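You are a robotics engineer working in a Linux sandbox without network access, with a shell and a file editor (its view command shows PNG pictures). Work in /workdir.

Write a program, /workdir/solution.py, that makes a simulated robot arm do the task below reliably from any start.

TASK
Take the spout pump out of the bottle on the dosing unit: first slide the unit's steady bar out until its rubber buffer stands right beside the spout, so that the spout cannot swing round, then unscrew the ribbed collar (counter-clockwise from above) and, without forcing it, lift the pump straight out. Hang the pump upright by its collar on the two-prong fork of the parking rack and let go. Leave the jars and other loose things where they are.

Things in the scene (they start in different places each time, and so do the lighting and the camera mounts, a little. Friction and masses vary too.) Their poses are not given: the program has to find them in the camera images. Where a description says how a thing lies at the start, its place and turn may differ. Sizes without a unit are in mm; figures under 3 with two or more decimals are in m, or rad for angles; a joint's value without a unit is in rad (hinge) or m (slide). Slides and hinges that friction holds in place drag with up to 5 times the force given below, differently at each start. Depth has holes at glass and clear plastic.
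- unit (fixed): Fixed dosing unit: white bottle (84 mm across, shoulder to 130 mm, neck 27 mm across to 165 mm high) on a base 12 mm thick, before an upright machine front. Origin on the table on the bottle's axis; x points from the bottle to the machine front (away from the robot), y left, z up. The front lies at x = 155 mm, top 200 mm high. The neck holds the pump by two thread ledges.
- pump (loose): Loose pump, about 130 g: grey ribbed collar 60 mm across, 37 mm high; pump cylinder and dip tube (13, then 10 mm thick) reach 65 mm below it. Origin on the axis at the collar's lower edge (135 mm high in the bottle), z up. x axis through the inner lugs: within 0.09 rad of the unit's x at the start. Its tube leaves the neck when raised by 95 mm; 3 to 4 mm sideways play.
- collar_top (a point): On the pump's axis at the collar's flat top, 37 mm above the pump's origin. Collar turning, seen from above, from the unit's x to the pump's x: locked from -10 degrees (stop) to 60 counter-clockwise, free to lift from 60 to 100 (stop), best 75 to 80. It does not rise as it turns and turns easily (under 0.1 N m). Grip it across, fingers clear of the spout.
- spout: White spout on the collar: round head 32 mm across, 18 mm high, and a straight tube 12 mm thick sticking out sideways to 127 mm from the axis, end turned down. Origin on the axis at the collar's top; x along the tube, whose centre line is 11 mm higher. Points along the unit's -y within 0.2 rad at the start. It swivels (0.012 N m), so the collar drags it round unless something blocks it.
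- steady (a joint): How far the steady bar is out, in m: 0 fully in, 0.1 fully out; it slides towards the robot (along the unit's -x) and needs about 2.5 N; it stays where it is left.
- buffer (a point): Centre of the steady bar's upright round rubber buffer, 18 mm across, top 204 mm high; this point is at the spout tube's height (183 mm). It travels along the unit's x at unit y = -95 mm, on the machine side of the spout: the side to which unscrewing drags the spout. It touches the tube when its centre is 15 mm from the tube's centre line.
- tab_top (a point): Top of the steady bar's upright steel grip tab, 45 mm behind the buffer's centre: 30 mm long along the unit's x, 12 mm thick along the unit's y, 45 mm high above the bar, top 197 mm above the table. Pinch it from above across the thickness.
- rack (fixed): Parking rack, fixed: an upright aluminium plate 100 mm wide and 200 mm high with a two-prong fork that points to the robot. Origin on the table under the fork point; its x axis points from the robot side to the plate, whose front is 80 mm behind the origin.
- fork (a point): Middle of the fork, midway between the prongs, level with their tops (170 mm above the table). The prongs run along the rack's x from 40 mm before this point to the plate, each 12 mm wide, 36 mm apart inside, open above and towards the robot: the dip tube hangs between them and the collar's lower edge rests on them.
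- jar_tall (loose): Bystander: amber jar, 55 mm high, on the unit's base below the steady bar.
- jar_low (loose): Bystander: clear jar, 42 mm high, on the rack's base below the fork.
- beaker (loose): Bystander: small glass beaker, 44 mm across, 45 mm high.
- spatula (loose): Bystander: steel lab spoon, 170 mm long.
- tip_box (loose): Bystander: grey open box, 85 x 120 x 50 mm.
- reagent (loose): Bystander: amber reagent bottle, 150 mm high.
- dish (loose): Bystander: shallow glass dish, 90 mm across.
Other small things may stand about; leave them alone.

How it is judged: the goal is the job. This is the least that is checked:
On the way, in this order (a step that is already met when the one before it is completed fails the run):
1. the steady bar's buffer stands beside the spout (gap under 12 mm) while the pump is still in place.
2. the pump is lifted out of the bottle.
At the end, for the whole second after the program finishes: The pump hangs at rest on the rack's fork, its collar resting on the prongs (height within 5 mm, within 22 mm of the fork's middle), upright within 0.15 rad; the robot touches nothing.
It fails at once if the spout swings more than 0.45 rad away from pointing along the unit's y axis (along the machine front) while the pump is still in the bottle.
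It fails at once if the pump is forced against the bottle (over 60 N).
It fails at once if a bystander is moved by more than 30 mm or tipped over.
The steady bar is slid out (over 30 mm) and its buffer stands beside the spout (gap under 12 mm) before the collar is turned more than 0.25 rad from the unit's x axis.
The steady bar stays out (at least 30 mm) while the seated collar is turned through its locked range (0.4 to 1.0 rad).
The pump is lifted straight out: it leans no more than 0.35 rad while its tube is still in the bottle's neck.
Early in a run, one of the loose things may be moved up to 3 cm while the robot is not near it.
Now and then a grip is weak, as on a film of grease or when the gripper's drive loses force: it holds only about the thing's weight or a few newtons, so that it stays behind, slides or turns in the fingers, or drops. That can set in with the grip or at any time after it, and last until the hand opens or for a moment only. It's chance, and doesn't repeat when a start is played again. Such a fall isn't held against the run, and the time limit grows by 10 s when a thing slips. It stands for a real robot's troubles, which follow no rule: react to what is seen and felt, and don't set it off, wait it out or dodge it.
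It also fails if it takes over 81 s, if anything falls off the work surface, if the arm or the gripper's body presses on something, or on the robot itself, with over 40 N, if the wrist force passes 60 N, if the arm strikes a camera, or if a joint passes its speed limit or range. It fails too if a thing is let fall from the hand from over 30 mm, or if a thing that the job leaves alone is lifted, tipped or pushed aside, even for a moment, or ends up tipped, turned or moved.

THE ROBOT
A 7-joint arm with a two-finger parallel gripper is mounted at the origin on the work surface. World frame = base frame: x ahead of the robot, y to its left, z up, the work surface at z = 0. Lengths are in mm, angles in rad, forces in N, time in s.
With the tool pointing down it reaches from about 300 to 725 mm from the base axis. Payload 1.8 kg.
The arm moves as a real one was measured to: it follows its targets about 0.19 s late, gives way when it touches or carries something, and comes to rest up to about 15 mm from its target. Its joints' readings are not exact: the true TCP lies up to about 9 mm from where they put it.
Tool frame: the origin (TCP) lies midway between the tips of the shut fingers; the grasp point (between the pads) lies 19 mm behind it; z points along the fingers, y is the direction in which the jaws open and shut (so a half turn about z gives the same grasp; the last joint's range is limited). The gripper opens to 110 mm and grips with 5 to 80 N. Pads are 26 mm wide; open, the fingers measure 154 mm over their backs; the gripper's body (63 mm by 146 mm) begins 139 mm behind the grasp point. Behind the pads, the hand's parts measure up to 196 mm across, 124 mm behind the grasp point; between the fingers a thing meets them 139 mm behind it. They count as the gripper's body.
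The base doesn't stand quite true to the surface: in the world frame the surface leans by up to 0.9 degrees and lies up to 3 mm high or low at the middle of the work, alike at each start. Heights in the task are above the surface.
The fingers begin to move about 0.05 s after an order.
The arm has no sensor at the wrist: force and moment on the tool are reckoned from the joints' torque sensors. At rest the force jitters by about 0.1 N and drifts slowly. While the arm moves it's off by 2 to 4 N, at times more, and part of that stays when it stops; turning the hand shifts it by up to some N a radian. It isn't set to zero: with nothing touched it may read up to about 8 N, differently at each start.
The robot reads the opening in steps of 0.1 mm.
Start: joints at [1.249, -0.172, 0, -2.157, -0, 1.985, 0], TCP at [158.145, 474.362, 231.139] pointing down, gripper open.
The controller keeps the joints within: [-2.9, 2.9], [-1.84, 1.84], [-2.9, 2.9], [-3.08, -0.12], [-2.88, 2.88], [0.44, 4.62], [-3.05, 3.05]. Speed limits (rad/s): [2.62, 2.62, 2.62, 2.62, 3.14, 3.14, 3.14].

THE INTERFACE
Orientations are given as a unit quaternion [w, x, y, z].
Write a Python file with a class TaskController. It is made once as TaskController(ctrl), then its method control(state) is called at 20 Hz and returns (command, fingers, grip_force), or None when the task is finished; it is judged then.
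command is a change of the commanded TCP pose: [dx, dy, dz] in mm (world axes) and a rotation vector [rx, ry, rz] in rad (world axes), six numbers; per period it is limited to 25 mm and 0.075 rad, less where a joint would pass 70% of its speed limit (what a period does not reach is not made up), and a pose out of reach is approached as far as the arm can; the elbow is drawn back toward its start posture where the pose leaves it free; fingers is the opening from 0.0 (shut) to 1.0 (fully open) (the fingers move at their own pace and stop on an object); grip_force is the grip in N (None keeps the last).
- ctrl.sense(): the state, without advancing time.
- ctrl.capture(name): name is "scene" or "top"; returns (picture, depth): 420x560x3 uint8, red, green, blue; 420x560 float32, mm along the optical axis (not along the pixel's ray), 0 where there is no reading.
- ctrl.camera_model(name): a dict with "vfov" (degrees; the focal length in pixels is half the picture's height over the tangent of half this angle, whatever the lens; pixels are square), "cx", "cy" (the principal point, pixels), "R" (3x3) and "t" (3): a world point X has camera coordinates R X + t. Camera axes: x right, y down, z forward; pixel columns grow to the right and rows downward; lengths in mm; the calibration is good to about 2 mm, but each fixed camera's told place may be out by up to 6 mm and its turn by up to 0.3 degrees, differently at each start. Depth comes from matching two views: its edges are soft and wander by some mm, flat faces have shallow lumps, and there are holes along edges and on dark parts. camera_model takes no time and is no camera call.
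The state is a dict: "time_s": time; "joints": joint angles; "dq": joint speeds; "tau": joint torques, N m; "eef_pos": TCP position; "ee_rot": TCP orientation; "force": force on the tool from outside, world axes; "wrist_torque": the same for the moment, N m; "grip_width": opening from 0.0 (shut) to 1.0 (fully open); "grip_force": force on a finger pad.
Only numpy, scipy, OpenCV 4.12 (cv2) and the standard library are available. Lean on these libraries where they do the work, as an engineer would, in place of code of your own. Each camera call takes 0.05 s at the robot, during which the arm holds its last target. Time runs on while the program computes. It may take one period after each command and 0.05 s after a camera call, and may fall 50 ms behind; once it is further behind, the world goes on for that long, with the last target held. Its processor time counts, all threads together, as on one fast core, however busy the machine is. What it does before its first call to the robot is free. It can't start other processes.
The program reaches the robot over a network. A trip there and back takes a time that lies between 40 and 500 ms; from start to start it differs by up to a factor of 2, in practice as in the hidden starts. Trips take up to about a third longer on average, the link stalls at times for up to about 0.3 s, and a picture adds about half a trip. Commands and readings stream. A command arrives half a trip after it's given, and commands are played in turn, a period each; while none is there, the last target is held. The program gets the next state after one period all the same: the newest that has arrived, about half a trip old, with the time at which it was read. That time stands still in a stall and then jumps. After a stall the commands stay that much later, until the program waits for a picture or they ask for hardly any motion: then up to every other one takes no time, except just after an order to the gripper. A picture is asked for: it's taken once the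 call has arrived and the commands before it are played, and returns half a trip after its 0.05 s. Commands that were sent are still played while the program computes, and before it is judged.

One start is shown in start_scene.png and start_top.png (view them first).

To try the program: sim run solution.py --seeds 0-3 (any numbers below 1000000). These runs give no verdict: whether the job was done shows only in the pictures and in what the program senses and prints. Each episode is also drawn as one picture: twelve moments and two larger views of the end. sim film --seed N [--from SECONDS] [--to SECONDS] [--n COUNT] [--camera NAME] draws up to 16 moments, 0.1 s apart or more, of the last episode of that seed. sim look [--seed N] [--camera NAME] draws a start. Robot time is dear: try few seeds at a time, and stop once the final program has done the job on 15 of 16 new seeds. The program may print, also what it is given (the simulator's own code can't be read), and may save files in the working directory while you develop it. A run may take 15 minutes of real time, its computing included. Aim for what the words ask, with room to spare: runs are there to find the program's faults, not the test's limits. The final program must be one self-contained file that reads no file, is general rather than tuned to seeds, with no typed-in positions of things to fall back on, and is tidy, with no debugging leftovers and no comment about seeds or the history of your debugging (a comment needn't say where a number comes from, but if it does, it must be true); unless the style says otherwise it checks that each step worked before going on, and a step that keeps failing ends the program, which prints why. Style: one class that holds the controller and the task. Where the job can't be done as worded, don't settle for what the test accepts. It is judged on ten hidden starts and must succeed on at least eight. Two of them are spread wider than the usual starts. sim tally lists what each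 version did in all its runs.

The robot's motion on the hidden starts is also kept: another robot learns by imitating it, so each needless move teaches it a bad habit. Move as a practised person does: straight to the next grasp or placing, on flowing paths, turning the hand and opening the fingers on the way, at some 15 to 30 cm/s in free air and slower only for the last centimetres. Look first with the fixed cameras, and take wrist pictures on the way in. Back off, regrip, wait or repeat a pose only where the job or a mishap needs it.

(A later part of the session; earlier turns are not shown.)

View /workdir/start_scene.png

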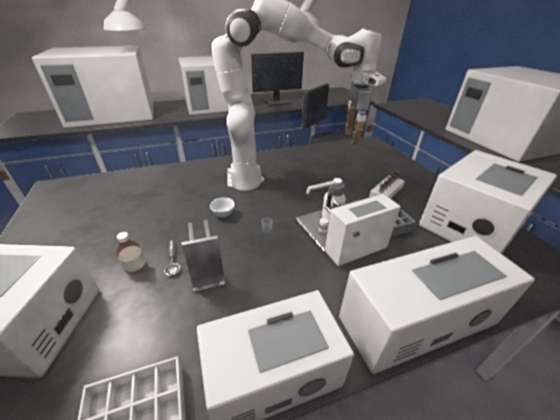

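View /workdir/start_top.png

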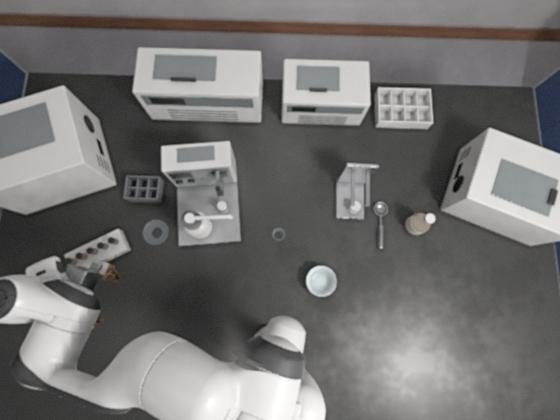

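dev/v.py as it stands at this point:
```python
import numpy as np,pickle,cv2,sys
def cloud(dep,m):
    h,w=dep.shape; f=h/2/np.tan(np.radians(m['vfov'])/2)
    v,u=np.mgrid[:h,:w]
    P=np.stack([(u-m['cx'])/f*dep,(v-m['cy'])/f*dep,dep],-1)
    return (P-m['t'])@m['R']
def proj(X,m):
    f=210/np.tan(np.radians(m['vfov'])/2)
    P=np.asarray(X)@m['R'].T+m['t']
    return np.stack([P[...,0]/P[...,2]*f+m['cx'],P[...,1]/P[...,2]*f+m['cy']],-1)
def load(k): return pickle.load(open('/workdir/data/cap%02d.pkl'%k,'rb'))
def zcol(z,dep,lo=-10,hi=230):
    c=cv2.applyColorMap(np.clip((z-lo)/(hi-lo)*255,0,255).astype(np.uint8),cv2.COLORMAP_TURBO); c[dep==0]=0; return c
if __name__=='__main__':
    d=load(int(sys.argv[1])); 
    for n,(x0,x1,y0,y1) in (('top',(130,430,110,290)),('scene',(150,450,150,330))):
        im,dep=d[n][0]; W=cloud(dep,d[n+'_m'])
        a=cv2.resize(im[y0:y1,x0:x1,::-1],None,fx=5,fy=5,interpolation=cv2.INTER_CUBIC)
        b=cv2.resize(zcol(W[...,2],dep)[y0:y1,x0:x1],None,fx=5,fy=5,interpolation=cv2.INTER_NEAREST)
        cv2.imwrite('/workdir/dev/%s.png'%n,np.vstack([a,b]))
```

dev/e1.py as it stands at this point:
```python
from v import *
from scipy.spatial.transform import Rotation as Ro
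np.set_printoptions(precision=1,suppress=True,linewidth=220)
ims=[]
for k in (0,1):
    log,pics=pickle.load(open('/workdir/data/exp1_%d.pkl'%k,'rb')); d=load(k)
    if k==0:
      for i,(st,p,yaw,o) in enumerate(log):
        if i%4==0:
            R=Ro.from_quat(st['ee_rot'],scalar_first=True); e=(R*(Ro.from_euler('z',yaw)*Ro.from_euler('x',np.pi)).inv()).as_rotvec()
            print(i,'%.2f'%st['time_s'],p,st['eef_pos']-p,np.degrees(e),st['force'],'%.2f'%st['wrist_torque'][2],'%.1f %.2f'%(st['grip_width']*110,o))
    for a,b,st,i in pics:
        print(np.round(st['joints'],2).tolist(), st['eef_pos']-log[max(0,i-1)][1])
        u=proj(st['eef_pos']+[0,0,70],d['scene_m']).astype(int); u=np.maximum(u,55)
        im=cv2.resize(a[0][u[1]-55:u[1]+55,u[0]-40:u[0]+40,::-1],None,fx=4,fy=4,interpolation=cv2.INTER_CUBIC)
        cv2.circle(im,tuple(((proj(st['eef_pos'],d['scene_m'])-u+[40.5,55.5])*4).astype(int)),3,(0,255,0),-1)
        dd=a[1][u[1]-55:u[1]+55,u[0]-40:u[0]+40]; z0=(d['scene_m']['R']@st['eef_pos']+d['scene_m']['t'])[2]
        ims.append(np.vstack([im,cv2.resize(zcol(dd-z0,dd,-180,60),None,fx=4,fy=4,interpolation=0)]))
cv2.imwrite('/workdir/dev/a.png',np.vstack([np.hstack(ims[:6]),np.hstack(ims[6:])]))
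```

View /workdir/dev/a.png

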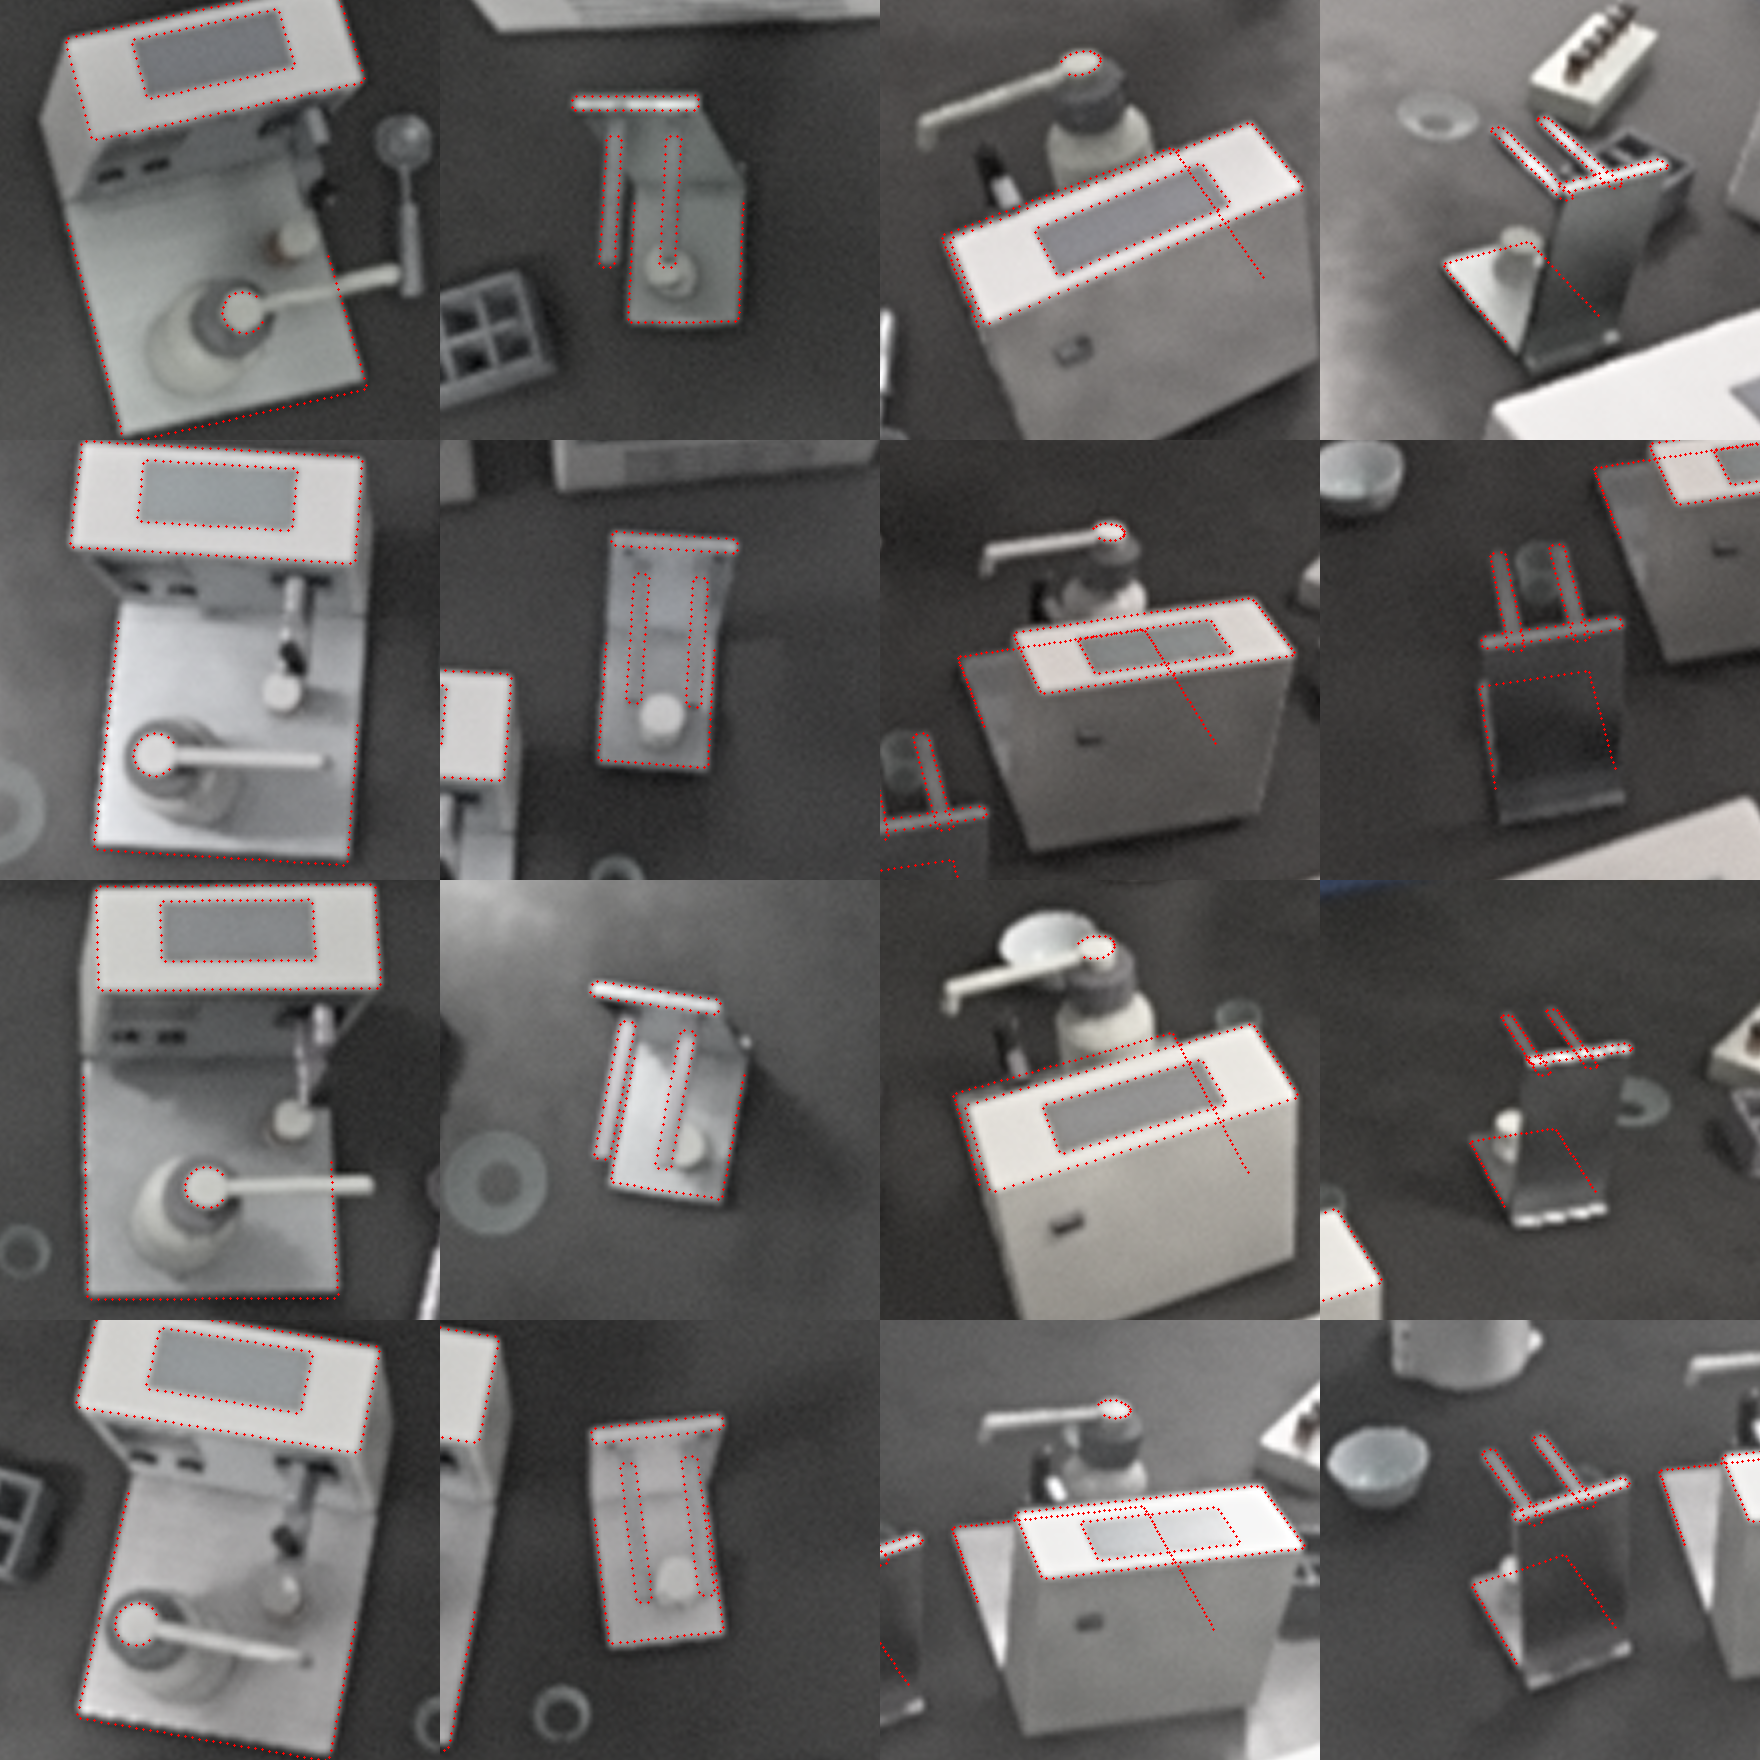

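```bash
cd /workdir; ls data; sed -i 's/^for k in (0,1):/import glob\nfor k in sorted(int(f.split("_")[-1][:-4]) for f in glob.glob("\/workdir\/data\/exp1_*")):/; s/if k==0:/if k==99:/' dev/e1.py; python3 dev/e1.py
```

View /workdir/dev/a.png

View /workdir/pics/film_14_1.png

```text
cap00.pkl
cap01.pkl
cap02.pkl
cap03.pkl
cap04.pkl
cap05.pkl
cap06.pkl
cap07.pkl
cap08.pkl
cap09.pkl
cap10.pkl
cap11.pkl
exp1_0.pkl
exp1_3.pkl
poses.pkl
poses2.pkl
[1.25, -0.17, -0.0, -2.16, 0.0, 1.99, 0.0] [ 0.   0.  -0.3]
[-0.25, 0.25, -0.36, -1.62, 0.1, 1.87, -0.82] [ 8.6 -1.2 -6. ]
[-0.55, 0.24, -0.02, -1.61, 0.02, 1.86, -0.77] [ 9.7 -0.6 -4. ]
[-0.58, -0.23, -0.02, -2.17, 0.01, 1.91, -1.67] [4.4 4.7 0.3]
[-0.53, -0.23, -0.07, -2.17, -0.0, 1.91, -2.66] [ 3.4  3.5 -0. ]
[0.32, 0.26, 0.22, -1.57, -0.07, 1.84, -1.53] [ 5.4 -2.6 -2.9]
[1.25, -0.17, -0.0, -2.16, 0.0, 1.99, -0.0] [-0.  -0.  -0.4]
[0.44, -0.15, -0.15, -2.08, -0.04, 1.93, 0.48] [-4.2 -6.5 -0.4]
[0.3, -0.12, -0.02, -2.06, -0.02, 1.93, 0.48] [ 2.7 -4.5 -3.2]
[0.52, -0.25, 0.06, -2.19, 0.0, 1.93, -0.13] [ 6.1 -1.4 -0.1]
[0.62, -0.25, -0.04, -2.19, 0.0, 1.93, -1.11] [ 2.2  4.2 -0.2]
[0.06, -0.37, -0.16, -2.28, -0.07, 1.93, -1.76] [ 0.4 -2.4 -2.2]
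```

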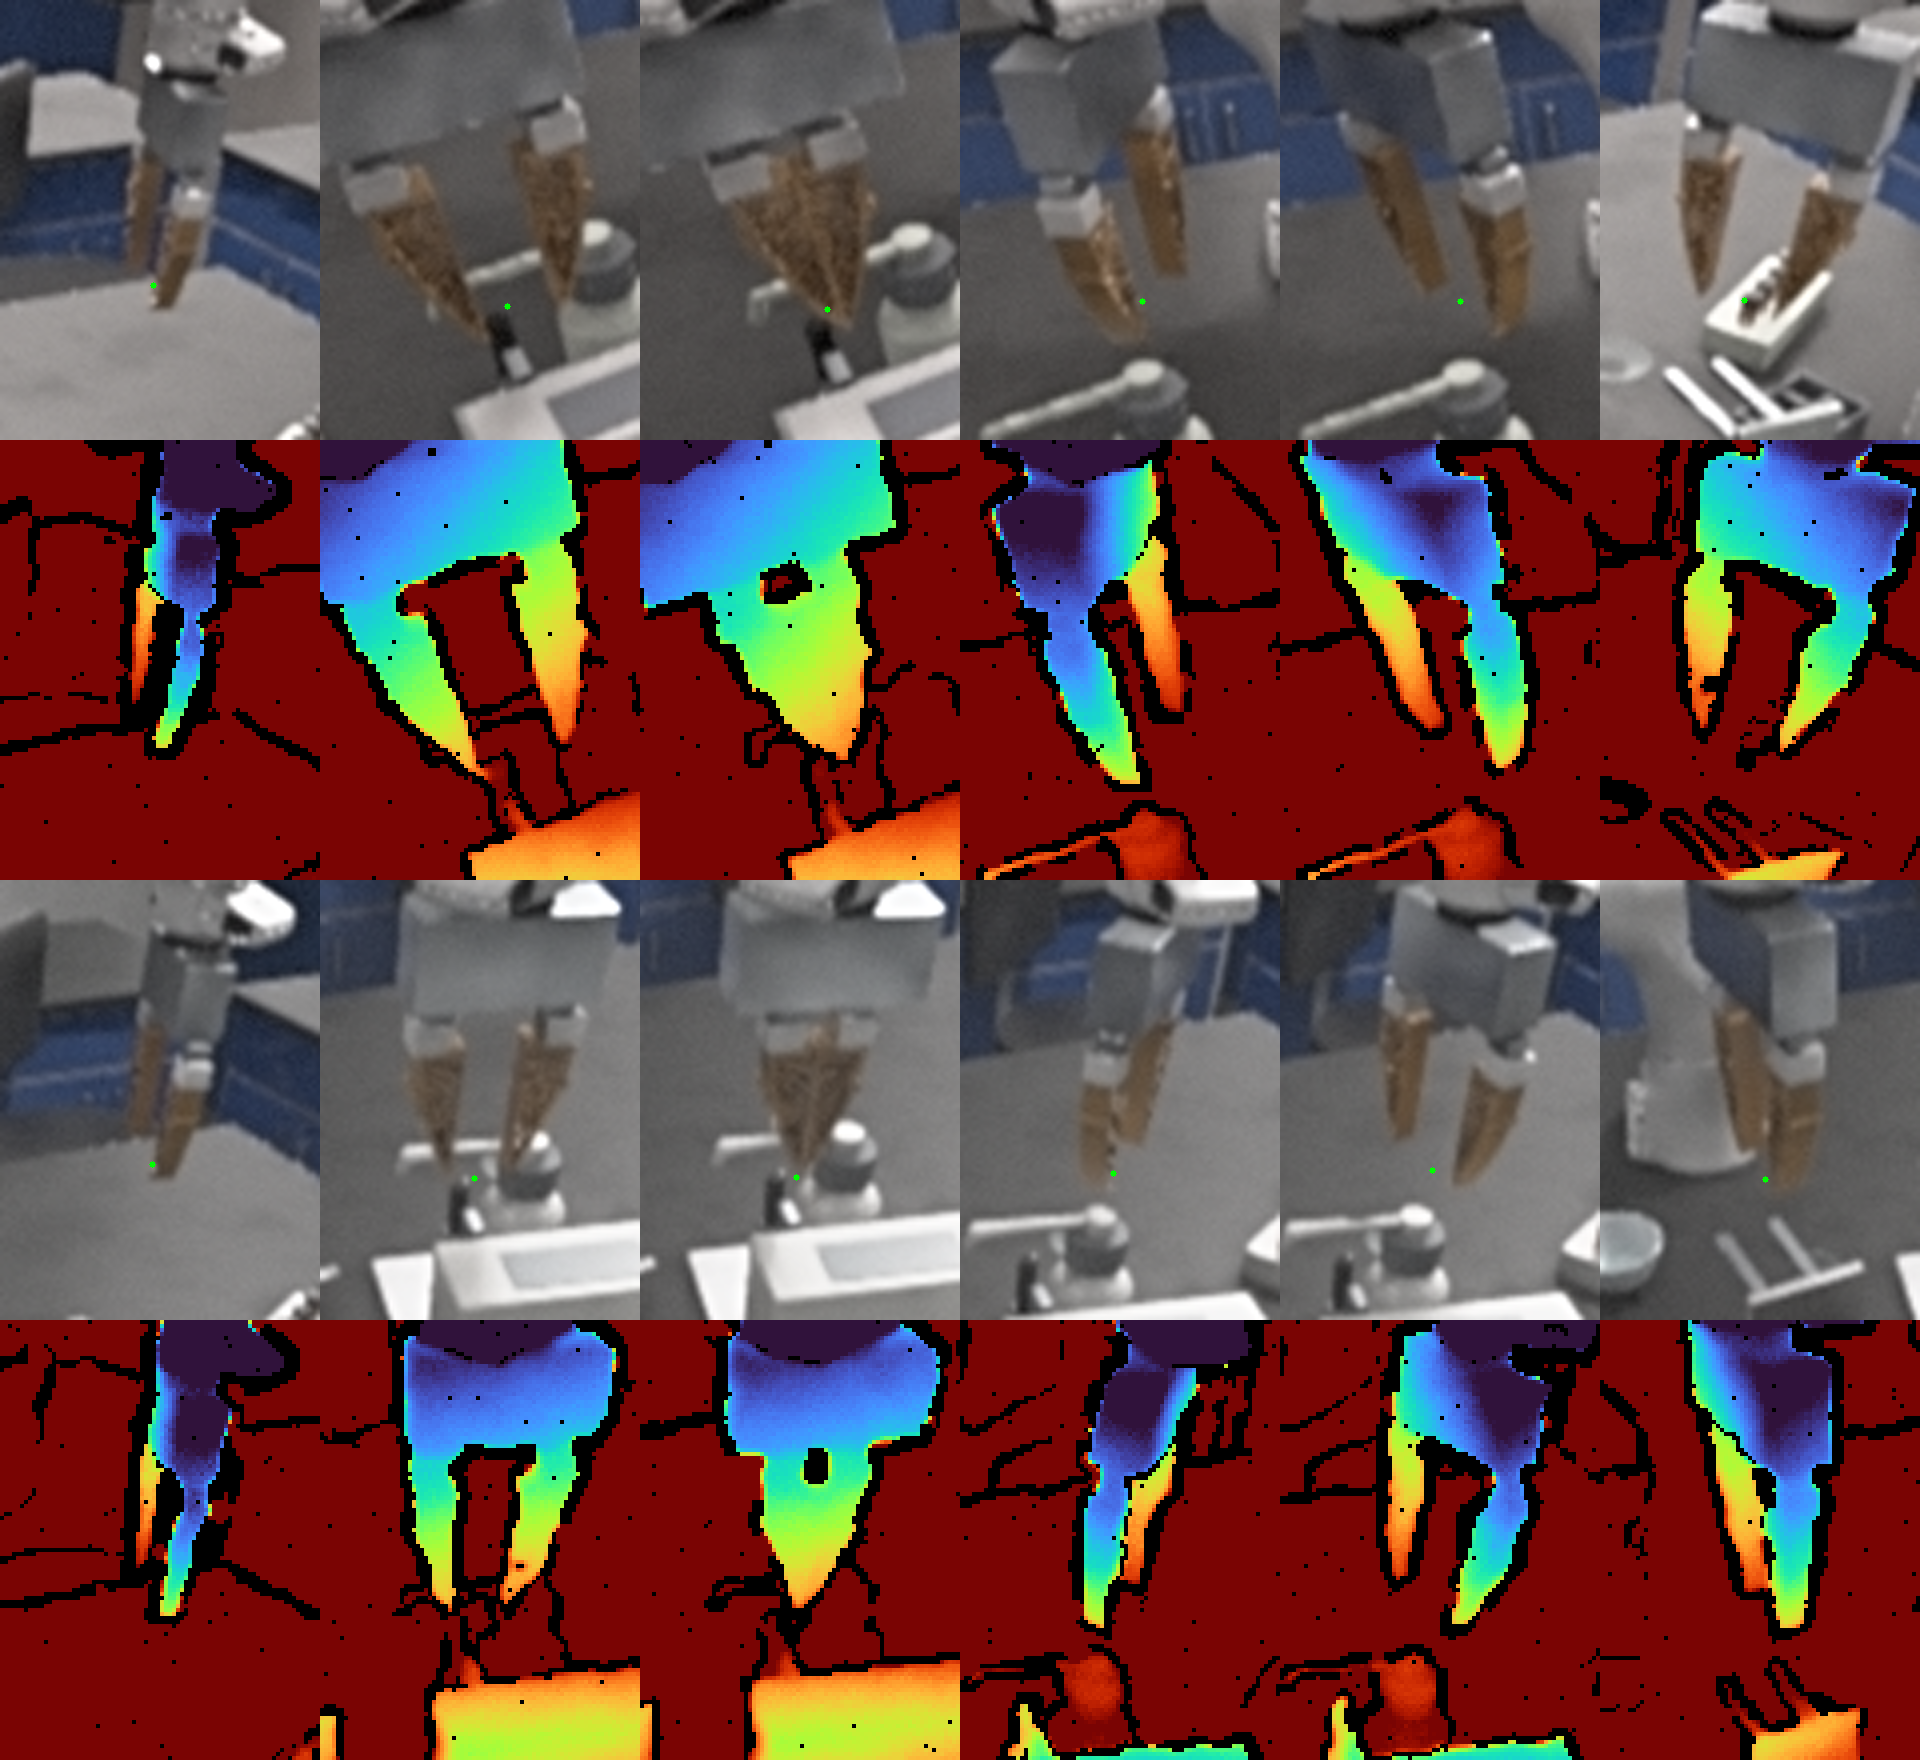

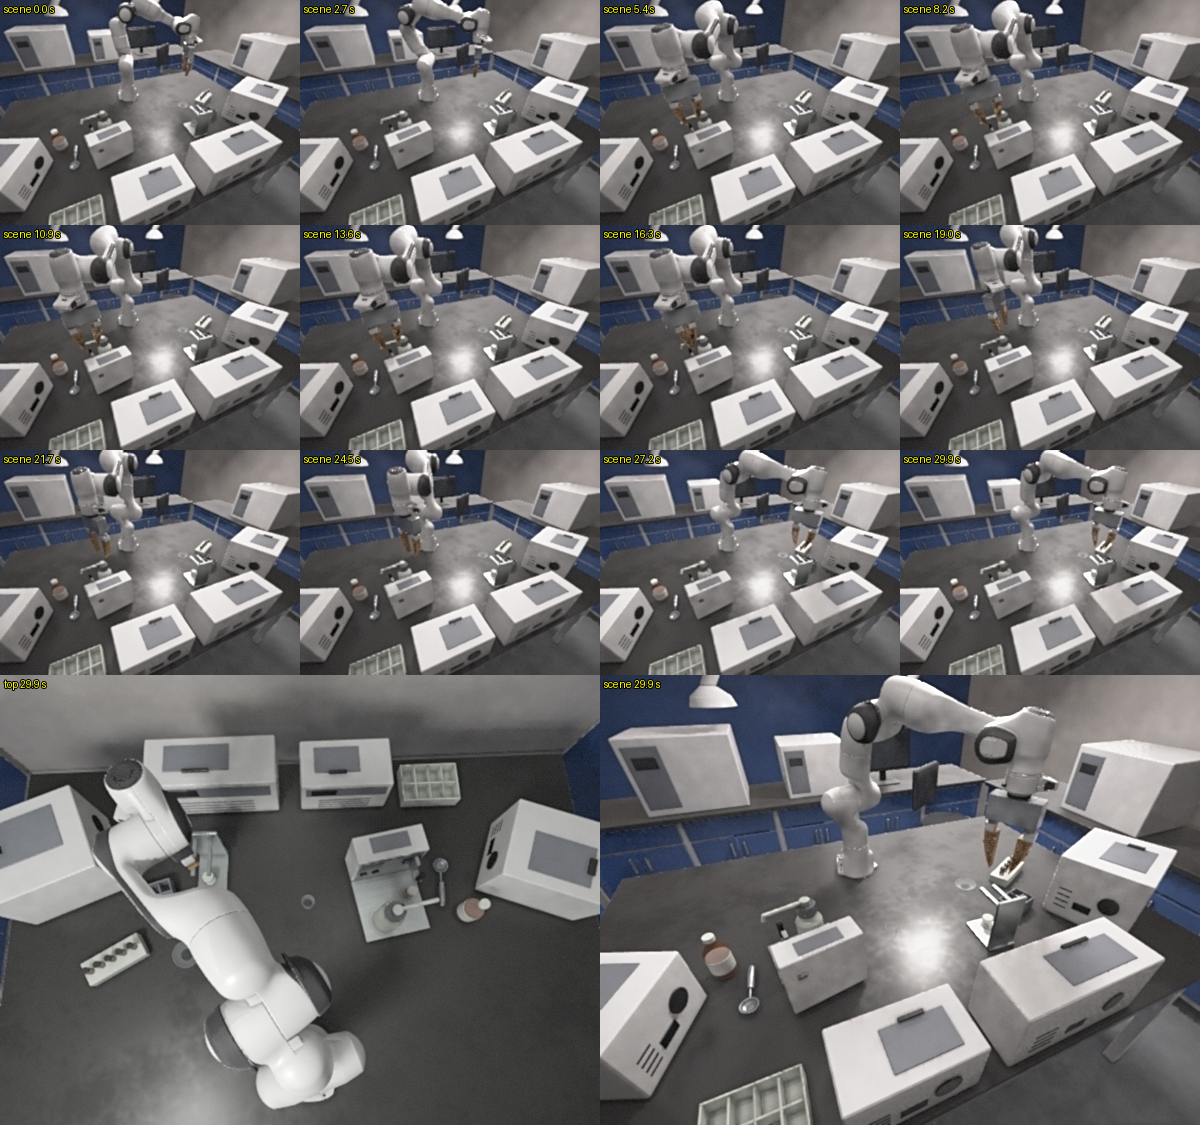

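```bash
cd /workdir; cat > dev/e2.py <<'E'
from v import *
from scipy.spatial.transform import Rotation as Ro
ims=[]
for k,js in ((0,(1,2,3,4)),(3,(1,2,3))):
    log,pics=pickle.load(open('/workdir/data/exp1_%d.pkl'%k,'rb')); m=load(k)['scene_m']
    for j in js:
        a,b,st,i=pics[j]; R=Ro.from_quat(st['ee_rot'],scalar_first=True).as_matrix()
        P=(cloud(a[1],m)[a[1]>0]-st['eef_pos'])@R; P=P[(abs(P[:,0])<60)&(abs(P[:,1])<110)&(P[:,2]>-260)&(P[:,2]<20)]
        body=P[(P[:,2]<-175)&(P[:,2]>-215)&(abs(P[:,1])<50)]; fin=P[(P[:,2]<-40)&(P[:,2]>-110)]
        print(k,j,st['grip_width']*110,np.median(body[:,0]),np.median(fin[:,0]))
        if j>2: continue
        x=np.median(body[:,0])-31.5
        for dx in (13,31.5):
          Z,Y=np.meshgrid(np.arange(-260,20,.35),np.arange(-100,100,.35),indexing='ij')
          uv=proj(np.stack([Y*0+x+dx,-Y,Z],-1)@R.T+st['eef_pos'],m).astype(np.float32)
          im=cv2.remap(a[0][...,::-1].copy(),uv[...,0],uv[...,1],cv2.INTER_CUBIC)
          for z in range(-260,20,20):
            for y in range(-100,100,20): cv2.circle(im,(int((y+100)/.35),int((z+260)/.35)),3 if y==0 or z==0 else 1,(0,255,0),-1)
          if dx==13 or j==1: ims.append(im)
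cv2.imwrite('/workdir/dev/a.png',np.vstack([np.hstack(ims[:3]),np.hstack(ims[3:])]))
E
python3 dev/e2.py
```

View /workdir/dev/a.png

```text
0 1 49.48705882352941 23.737374170459997 11.193444719953039
0 2 0.4141176470588235 23.495931636167352 11.505433927643672
0 3 87.99999999999999 24.37328524733166 10.476186015781318
0 4 87.99999999999999 -22.839408329962737 -3.282919628588812
3 1 49.48705882352941 22.01355272165341 3.1725107991725445
3 2 0.4141176470588235 21.53337475660007 3.9807225660985393
3 3 87.99999999999999 19.385443089650124 -1.550151597223793
```

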